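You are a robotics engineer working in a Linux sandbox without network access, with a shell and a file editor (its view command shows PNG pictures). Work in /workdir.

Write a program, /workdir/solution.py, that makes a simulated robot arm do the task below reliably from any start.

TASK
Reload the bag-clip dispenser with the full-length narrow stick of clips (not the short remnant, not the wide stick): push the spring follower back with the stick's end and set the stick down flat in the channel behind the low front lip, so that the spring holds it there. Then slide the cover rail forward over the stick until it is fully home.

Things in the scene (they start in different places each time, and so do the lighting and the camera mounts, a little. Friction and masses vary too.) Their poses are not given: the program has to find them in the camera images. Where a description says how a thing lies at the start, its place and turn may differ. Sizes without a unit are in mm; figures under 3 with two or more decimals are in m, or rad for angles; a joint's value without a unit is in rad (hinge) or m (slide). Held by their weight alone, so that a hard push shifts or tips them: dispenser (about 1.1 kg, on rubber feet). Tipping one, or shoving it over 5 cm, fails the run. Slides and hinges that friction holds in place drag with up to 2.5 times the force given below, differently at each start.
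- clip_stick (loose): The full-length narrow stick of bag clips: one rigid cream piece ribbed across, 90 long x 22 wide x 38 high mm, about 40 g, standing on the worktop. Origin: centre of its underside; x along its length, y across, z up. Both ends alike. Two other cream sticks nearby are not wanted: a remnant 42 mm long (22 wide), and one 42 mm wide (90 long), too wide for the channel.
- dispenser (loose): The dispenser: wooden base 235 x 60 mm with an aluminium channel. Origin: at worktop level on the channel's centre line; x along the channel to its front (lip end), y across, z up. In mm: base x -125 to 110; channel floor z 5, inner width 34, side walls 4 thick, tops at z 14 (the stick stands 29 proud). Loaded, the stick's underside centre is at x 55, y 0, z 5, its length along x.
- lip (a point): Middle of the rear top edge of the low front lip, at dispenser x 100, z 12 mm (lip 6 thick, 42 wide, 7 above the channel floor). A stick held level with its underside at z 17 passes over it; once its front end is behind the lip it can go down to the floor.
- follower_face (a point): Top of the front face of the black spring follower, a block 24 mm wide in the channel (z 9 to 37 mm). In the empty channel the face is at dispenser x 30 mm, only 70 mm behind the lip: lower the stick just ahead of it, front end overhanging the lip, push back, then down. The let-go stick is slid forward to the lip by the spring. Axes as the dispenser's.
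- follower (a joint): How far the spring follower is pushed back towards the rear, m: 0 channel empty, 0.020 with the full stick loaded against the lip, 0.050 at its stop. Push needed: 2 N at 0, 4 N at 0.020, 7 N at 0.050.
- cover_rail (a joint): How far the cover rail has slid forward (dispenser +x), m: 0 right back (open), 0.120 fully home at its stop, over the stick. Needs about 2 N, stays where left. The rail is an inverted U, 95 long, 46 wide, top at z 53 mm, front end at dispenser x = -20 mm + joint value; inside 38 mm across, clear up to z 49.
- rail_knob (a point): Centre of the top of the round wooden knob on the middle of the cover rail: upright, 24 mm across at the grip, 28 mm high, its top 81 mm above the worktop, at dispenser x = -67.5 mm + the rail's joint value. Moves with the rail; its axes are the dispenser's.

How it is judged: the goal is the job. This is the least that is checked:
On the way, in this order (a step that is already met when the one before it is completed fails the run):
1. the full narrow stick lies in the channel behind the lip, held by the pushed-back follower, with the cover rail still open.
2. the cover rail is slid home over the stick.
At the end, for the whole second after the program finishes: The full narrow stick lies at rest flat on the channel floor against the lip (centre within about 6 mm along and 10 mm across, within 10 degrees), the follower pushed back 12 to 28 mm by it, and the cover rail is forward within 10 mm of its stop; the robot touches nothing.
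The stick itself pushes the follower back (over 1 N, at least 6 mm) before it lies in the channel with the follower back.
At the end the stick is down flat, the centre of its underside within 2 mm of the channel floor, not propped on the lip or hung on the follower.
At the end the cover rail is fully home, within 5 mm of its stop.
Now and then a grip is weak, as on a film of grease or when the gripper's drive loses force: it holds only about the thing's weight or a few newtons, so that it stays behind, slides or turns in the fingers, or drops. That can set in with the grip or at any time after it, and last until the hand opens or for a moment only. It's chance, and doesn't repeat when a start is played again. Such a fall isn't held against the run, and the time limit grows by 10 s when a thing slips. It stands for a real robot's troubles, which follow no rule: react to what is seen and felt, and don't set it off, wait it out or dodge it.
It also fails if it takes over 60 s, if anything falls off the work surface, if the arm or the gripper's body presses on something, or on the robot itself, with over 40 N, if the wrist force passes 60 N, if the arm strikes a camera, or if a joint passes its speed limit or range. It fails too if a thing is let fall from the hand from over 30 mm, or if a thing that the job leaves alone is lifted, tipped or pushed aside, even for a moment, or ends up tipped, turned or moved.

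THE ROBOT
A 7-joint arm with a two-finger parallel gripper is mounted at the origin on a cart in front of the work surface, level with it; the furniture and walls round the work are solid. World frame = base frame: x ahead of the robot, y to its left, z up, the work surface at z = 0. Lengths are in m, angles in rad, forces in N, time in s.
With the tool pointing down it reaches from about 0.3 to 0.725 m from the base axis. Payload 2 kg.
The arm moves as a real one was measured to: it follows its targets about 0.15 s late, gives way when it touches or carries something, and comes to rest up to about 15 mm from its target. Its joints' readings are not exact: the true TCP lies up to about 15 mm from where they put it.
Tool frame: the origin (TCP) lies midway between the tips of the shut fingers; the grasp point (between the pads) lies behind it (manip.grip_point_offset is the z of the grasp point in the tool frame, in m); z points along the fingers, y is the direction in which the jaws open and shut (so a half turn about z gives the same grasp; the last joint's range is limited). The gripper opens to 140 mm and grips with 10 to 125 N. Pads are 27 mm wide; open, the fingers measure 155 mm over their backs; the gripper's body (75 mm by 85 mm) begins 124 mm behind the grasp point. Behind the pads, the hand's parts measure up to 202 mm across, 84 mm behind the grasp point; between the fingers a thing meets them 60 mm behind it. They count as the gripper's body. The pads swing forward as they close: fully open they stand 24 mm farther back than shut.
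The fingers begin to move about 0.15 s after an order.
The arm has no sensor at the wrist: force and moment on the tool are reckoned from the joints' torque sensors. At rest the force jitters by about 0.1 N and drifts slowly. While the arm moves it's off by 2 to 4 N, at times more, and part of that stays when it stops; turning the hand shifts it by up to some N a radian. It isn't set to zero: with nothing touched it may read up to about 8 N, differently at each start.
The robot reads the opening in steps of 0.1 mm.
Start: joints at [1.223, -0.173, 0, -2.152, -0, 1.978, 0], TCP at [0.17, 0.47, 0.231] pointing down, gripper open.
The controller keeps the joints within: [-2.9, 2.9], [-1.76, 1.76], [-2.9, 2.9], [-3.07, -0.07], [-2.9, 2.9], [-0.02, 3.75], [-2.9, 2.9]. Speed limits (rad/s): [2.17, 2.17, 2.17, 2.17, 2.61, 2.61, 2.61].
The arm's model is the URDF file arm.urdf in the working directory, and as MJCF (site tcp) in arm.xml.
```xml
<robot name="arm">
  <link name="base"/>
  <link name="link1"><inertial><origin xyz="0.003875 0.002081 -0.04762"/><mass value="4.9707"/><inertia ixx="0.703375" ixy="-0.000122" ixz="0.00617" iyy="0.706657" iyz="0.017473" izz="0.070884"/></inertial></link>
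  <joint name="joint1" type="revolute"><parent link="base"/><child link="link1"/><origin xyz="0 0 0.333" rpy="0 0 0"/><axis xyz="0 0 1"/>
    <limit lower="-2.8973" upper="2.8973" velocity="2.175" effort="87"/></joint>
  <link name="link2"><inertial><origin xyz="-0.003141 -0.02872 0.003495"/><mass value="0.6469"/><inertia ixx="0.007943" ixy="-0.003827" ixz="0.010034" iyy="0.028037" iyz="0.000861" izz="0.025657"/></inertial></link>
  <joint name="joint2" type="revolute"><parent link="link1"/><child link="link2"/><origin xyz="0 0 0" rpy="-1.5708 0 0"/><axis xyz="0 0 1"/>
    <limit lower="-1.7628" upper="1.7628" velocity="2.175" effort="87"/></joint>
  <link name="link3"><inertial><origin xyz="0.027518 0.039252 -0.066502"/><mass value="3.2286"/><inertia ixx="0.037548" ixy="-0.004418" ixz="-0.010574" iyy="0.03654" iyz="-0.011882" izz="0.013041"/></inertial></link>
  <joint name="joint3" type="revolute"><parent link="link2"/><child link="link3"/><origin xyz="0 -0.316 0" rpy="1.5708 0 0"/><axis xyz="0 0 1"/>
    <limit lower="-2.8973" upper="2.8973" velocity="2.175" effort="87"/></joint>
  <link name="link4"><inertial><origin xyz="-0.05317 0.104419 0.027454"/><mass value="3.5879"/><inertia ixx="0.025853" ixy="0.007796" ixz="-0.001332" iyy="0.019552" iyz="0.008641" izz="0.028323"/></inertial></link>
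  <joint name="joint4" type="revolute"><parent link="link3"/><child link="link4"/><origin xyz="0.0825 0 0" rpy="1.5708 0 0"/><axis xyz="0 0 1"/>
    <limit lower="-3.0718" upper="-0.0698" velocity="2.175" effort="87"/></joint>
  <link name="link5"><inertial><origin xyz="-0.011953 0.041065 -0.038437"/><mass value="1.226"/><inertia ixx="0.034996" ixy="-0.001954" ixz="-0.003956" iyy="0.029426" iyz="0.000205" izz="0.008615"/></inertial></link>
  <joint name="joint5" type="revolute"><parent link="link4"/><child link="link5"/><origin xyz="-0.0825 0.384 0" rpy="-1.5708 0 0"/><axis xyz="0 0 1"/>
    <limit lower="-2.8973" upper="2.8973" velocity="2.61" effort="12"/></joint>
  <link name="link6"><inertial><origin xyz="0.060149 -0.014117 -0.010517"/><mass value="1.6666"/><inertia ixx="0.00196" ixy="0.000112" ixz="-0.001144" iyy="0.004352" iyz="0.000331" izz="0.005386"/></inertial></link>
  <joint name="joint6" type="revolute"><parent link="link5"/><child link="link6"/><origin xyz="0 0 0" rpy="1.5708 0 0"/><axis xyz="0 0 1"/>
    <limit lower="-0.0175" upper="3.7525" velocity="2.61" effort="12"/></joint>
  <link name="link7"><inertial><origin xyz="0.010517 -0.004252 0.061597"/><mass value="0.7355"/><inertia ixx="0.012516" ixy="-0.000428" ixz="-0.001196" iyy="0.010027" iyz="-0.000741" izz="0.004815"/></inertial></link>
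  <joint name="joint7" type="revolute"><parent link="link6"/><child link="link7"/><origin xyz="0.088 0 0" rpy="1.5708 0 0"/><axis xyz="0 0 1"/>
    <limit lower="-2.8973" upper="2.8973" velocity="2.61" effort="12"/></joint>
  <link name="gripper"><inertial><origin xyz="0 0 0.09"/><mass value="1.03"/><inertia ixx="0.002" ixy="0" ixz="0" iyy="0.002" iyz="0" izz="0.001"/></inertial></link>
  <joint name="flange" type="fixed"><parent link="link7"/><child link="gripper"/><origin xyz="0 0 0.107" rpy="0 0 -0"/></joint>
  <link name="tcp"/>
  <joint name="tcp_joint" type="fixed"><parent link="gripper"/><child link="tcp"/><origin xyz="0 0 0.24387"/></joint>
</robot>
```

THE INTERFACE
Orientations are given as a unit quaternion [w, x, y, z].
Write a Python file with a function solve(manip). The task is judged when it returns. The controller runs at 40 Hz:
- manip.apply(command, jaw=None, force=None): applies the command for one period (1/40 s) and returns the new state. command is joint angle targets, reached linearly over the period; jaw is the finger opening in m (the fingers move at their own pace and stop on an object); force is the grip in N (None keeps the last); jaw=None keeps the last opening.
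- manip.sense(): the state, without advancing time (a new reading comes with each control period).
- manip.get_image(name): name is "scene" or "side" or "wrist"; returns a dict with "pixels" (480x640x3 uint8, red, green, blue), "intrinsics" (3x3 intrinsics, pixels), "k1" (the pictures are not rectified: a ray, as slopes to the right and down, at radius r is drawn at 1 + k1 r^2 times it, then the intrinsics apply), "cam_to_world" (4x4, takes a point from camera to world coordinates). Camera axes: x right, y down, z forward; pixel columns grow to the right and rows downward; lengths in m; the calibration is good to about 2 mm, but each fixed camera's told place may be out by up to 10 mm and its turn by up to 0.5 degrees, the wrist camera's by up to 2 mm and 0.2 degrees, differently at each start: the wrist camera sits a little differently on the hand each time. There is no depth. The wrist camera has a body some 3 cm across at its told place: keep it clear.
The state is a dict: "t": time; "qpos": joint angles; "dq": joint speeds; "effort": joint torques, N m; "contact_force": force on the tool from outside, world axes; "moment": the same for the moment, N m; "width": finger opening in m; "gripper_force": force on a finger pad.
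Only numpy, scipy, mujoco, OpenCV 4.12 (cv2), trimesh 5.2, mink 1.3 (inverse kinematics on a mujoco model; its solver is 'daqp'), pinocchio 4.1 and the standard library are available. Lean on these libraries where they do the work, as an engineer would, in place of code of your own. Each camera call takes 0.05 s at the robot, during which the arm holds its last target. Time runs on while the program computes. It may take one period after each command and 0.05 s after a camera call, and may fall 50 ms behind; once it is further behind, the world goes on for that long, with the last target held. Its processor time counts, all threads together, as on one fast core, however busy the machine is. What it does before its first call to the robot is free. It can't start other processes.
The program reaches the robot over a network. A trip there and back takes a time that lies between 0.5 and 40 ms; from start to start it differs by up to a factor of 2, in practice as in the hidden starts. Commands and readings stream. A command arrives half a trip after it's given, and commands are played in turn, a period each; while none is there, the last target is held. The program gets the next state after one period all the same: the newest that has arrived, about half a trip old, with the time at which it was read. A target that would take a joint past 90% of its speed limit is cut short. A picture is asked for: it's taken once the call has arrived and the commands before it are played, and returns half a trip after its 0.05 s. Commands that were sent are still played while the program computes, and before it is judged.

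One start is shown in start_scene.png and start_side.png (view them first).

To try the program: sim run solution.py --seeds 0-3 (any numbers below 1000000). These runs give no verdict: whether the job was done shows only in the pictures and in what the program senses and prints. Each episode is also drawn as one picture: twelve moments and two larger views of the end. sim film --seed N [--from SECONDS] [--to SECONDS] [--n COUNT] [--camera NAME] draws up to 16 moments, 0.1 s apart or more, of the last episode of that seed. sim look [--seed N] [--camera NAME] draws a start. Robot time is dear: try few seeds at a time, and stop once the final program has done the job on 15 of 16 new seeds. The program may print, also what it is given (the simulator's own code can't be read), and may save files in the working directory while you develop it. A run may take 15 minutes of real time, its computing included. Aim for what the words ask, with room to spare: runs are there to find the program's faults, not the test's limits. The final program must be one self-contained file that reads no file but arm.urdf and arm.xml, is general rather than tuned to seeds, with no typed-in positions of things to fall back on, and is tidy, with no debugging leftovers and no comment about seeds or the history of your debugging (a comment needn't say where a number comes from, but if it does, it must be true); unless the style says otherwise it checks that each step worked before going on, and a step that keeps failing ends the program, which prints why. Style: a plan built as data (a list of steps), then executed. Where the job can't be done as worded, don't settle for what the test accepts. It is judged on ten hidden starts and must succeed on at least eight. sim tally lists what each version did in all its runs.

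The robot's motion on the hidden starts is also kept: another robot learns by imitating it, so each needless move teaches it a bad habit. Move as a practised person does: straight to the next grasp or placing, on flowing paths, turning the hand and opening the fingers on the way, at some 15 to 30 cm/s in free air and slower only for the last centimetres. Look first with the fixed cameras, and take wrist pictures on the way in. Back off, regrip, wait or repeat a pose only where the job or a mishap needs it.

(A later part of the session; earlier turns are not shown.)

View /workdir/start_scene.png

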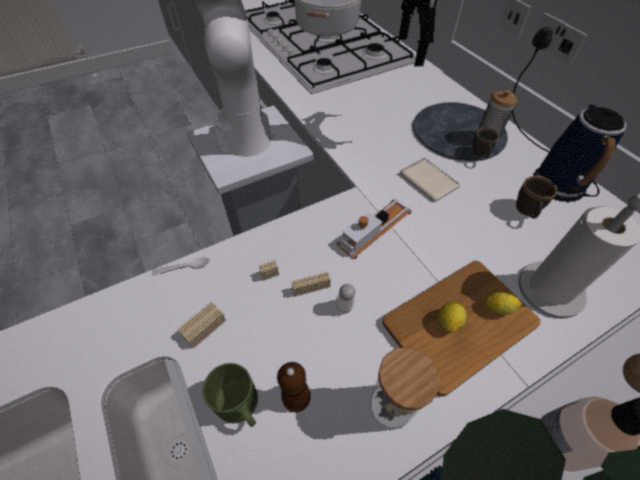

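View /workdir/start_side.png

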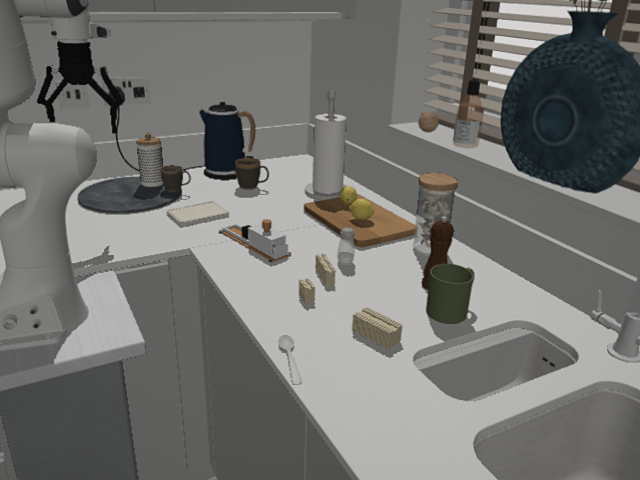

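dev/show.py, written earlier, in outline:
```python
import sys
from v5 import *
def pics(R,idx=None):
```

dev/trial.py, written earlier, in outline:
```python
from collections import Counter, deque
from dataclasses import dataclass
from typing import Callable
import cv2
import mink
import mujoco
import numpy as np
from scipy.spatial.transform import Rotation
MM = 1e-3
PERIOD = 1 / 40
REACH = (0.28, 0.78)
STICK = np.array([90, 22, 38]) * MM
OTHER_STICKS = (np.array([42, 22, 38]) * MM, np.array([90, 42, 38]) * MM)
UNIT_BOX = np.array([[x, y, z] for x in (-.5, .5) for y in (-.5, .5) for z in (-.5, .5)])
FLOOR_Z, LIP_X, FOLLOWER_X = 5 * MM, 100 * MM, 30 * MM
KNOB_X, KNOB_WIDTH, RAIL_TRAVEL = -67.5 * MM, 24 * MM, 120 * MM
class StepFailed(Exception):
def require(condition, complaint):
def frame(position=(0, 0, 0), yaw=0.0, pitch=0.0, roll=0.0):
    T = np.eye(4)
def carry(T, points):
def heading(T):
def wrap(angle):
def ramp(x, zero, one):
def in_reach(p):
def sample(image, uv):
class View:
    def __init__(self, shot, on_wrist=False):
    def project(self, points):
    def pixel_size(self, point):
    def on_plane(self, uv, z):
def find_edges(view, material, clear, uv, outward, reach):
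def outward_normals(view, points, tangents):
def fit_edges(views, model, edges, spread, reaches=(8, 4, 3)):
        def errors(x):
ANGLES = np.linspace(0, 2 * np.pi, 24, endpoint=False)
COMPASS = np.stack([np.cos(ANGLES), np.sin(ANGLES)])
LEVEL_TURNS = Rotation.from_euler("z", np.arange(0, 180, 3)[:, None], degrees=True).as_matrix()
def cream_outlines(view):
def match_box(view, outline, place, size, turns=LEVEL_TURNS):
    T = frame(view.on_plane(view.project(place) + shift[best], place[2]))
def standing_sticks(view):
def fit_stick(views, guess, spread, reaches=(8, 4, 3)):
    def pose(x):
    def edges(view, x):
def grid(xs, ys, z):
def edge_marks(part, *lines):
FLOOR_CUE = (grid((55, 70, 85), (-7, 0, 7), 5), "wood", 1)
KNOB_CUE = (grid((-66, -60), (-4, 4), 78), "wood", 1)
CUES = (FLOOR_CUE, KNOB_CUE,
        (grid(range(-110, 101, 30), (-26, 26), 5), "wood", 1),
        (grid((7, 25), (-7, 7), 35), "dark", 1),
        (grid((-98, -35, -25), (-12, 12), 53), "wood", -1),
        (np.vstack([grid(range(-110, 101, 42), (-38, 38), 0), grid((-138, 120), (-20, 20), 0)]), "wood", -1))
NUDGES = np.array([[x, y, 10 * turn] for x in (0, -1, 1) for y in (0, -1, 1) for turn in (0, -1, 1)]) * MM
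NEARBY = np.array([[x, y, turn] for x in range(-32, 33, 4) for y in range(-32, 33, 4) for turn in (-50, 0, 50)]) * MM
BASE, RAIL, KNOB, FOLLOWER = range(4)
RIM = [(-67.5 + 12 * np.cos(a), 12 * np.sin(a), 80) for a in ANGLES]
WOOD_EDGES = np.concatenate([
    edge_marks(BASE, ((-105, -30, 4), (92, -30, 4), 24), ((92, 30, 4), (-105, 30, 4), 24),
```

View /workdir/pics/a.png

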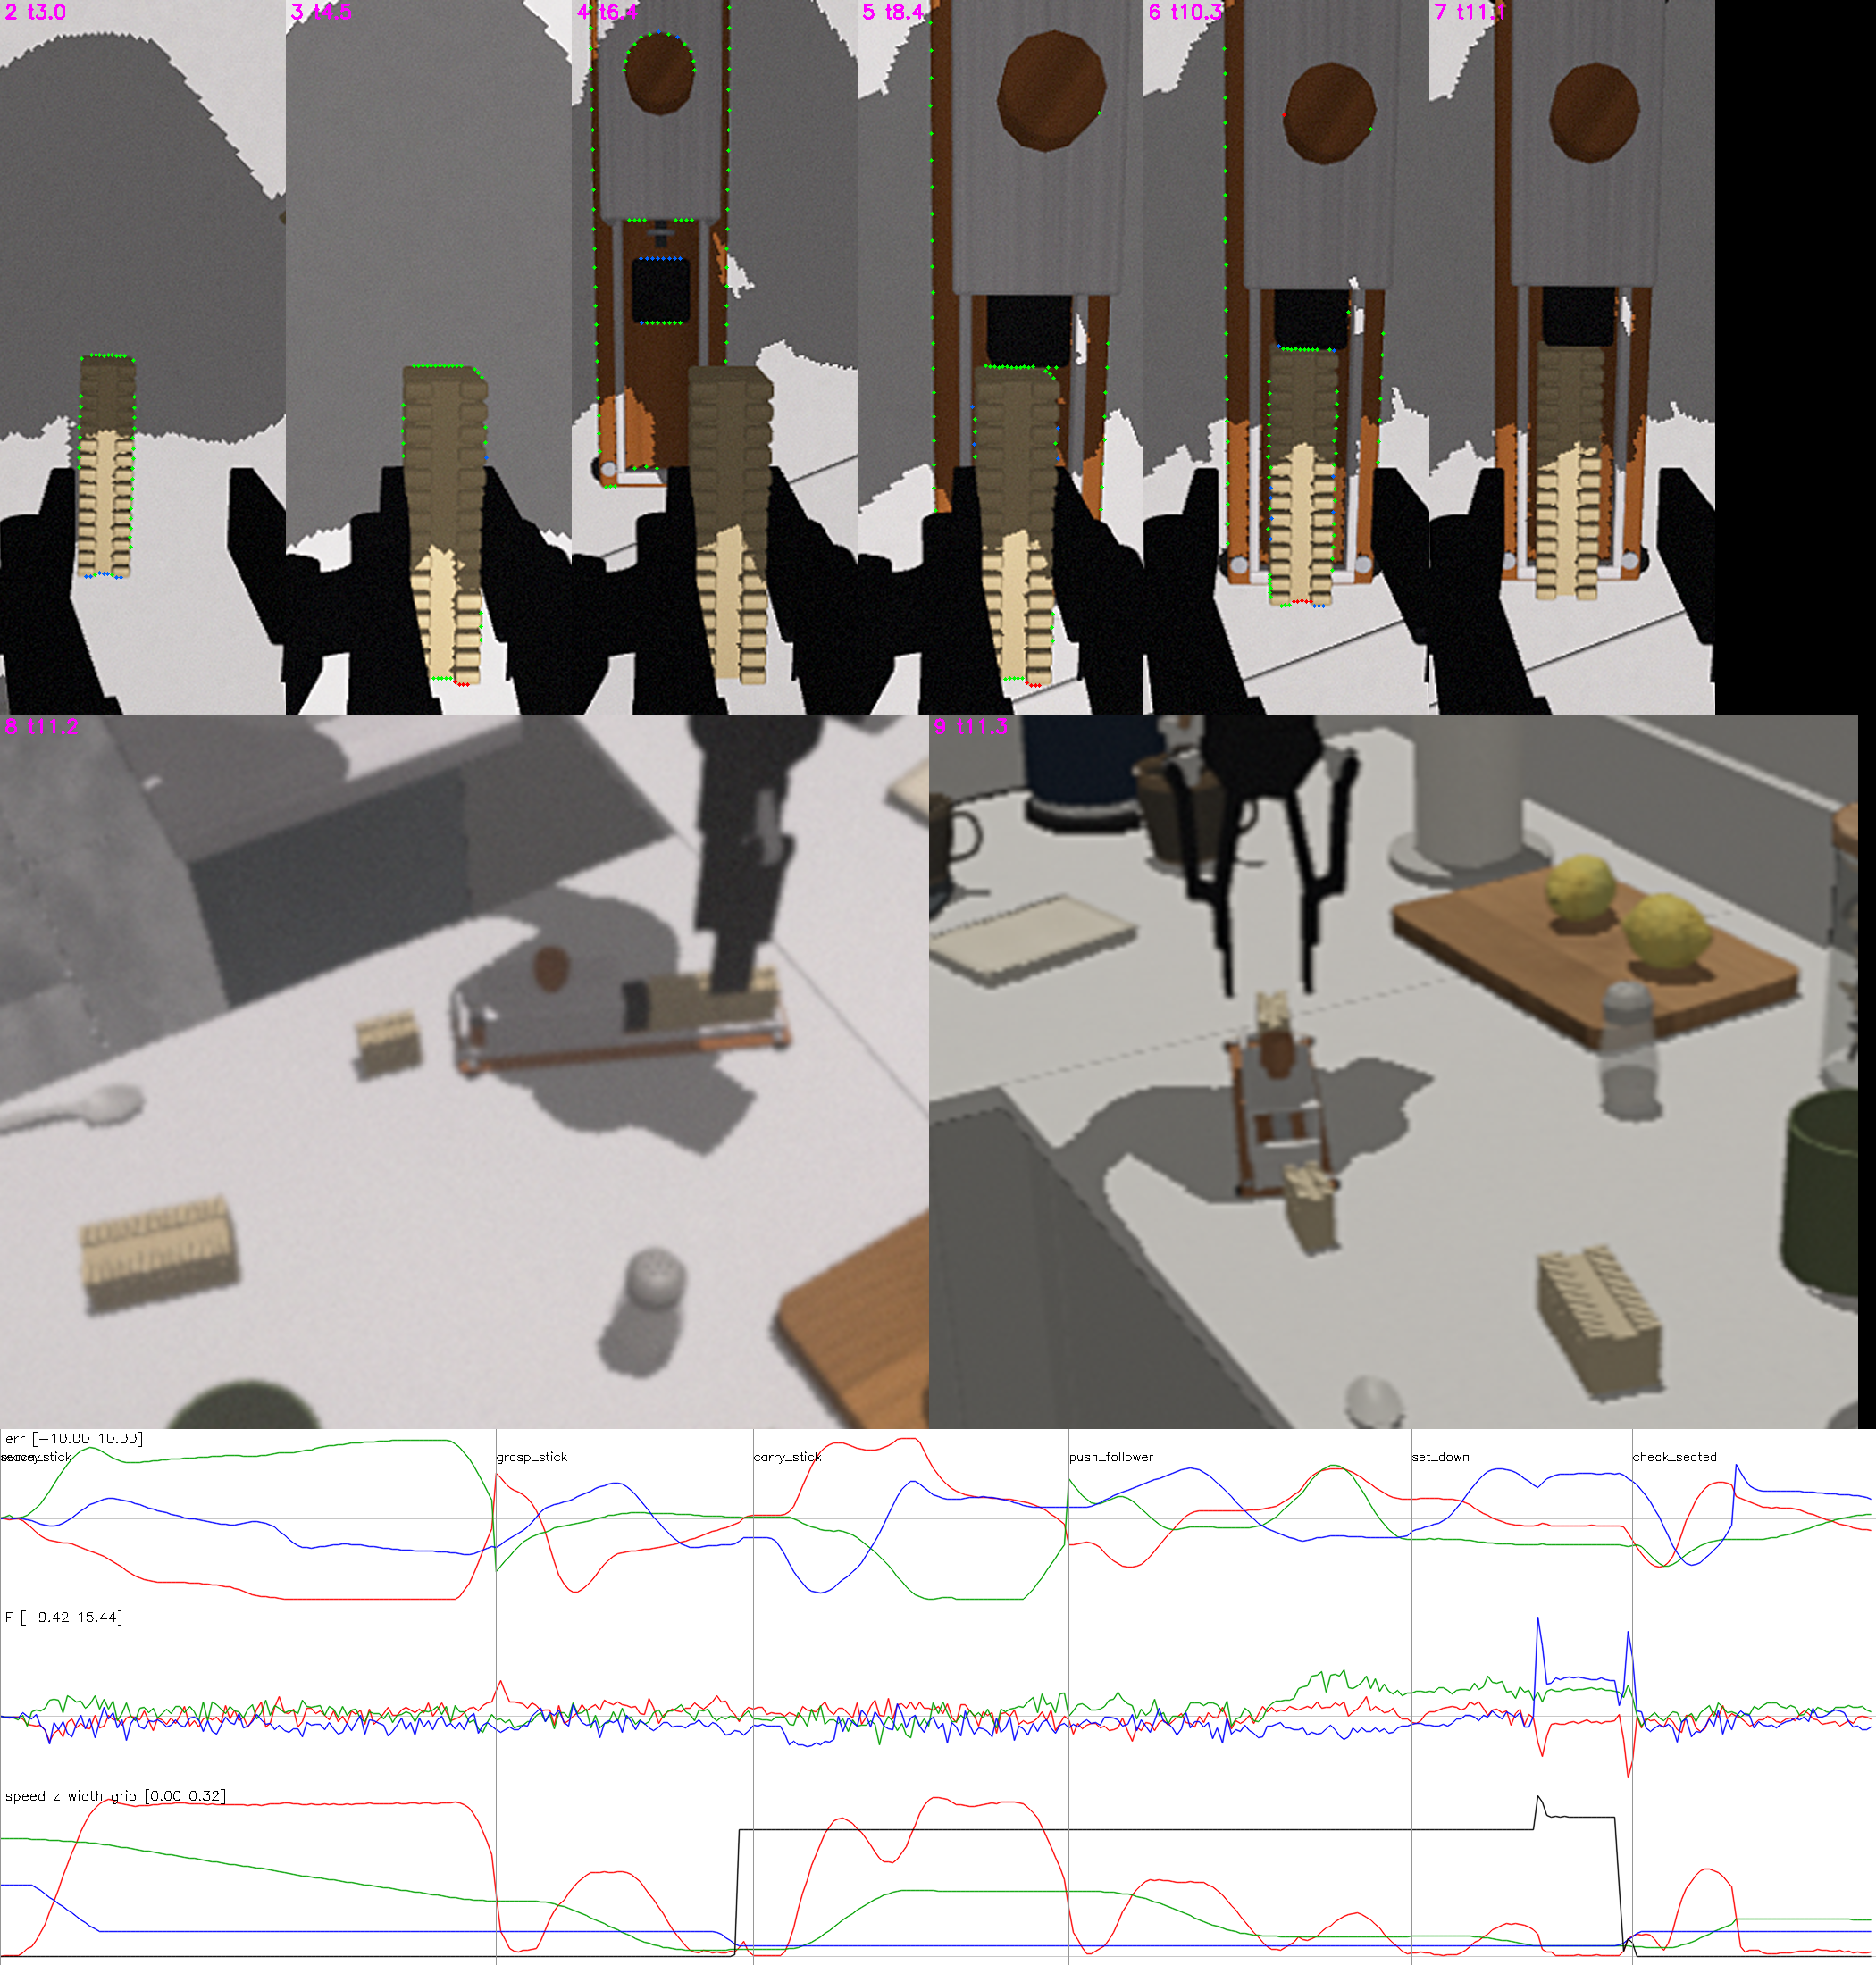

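```bash
cd /workdir/dev; cat > v7.py <<'E'
from show import *
import trial as S
S.trace=lambda *a,**k:LAST.update(k);LAST={}
np.set_printoptions(precision=1,suppress=True,linewidth=220)
o=[]
for s in (0,2):
    R=pickle.load(open('../data/s%d.pkl'%s,'rb'));sh=R['shots']
    o.append(np.hstack([cv2.resize(np.dstack([sh[a][1]['pixels'][sl][...,0],sh[b][1]['pixels'][sl][...,0],sh[b][1]['pixels'][sl][...,0]]),None,fx=6,fy=6,interpolation=cv2.INTER_CUBIC) for a,b,sl in ((0,8,np.s_[190:270,290:450]),(1,9,np.s_[200:280,190:330]))]))
for s in (0,1,2):
    R=pickle.load(open('../data/s%d.pkl'%s,'rb'));sh=R['shots']
    d=S.search_dispenser(S.View(sh[0][1]))[1];v=S.View(sh[4][1],True);_,d=S.best_dispenser(v,[*d.pose[:2,3],S.heading(d.pose)]+S.NEARBY);d0,_=S.fit_dispenser(v,d,.008,.008,.0002,(12,8,4,3))
    for i in (4,5,6,7):
        d0.follower=0 if i==4 else .02
        if s==1 and i==7: d0.rail=.12
        d,a=S.fit_dispenser(S.View(sh[i][1],True),d0,.008,.0002,.0002,(20,12,8,4,3));print(s,i,'%.2f'%a,LAST['x']*1e3,LAST['sd']*1e3)
save('../pics/b.png',np.vstack(o))
E
python v7.py; python show.py ip 1 2
```

View /workdir/pics/b.png

View /workdir/pics/a.png

```text
0 4 1.00 [-0.1 -0.   0.2  0.3  3.  -2.   0.  -0. ] [0.3 0.2 1.2 3.2 7.4 4.9 0.2 0.2]
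0 5 0.84 [-9.3  1.8  1.4 -0.4 -1.6 -0.1 -0.  -0. ] [0.6 0.2 1.2 3.8 9.6 5.3 0.2 0.2]
0 6 0.89 [-10.8   1.6  -0.5   0.6   1.8  -2.6   0.    0. ] [0.3 0.2 1.2 3.1 7.7 5.3 0.2 0.2]
0 7 0.89 [-10.9   1.2  -0.4  -0.2   0.8  -3.8   0.    0. ] [0.3 0.2 1.2 3.3 7.9 5.2 0.2 0.2]
1 4 0.99 [-0.1 -0.   0.3  0.6  3.5 -1.   0.  -0. ] [0.4 0.2 1.4 4.  8.5 6.  0.2 0.2]
1 5 0.84 [-7.7 -1.5  0.4 -2.3 -0.5 -3.2 -0.   0. ] [0.8 0.2 1.6 3.7 9.8 5.4 0.2 0.2]
1 6 0.87 [-8.3 -1.2 -0.6 -3.2  1.2 -2.2  0.   0. ] [0.3 0.2 1.2 3.2 8.2 5.2 0.2 0.2]
1 7 0.68 [-0.  -2.9 -5.3  1.8 -7.4 -3.9 -0.   0. ] [0.4 0.3 1.6 5.  8.8 7.4 0.2 0.2]
2 4 1.00 [-0.  -0.  -0.   0.8  0.1 -4.  -0.   0. ] [0.3 0.2 1.6 4.  8.1 6.9 0.2 0.2]
2 5 0.87 [-2.5  0.7  2.1  1.3 -0.9 -4.4 -0.   0. ] [0.5 0.2 1.1 3.5 8.3 5.1 0.2 0.2]
2 6 0.98 [-3.2  0.1  1.7 -1.3  4.2 -2.9  0.   0. ] [0.3 0.2 1.  3.8 6.8 5.1 0.2 0.2]
2 7 0.98 [-3.4 -0.2  1.4 -2.9  4.2 -2.5  0.   0. ] [0.3 0.2 1.1 3.4 7.1 5.2 0.2 0.2]
```

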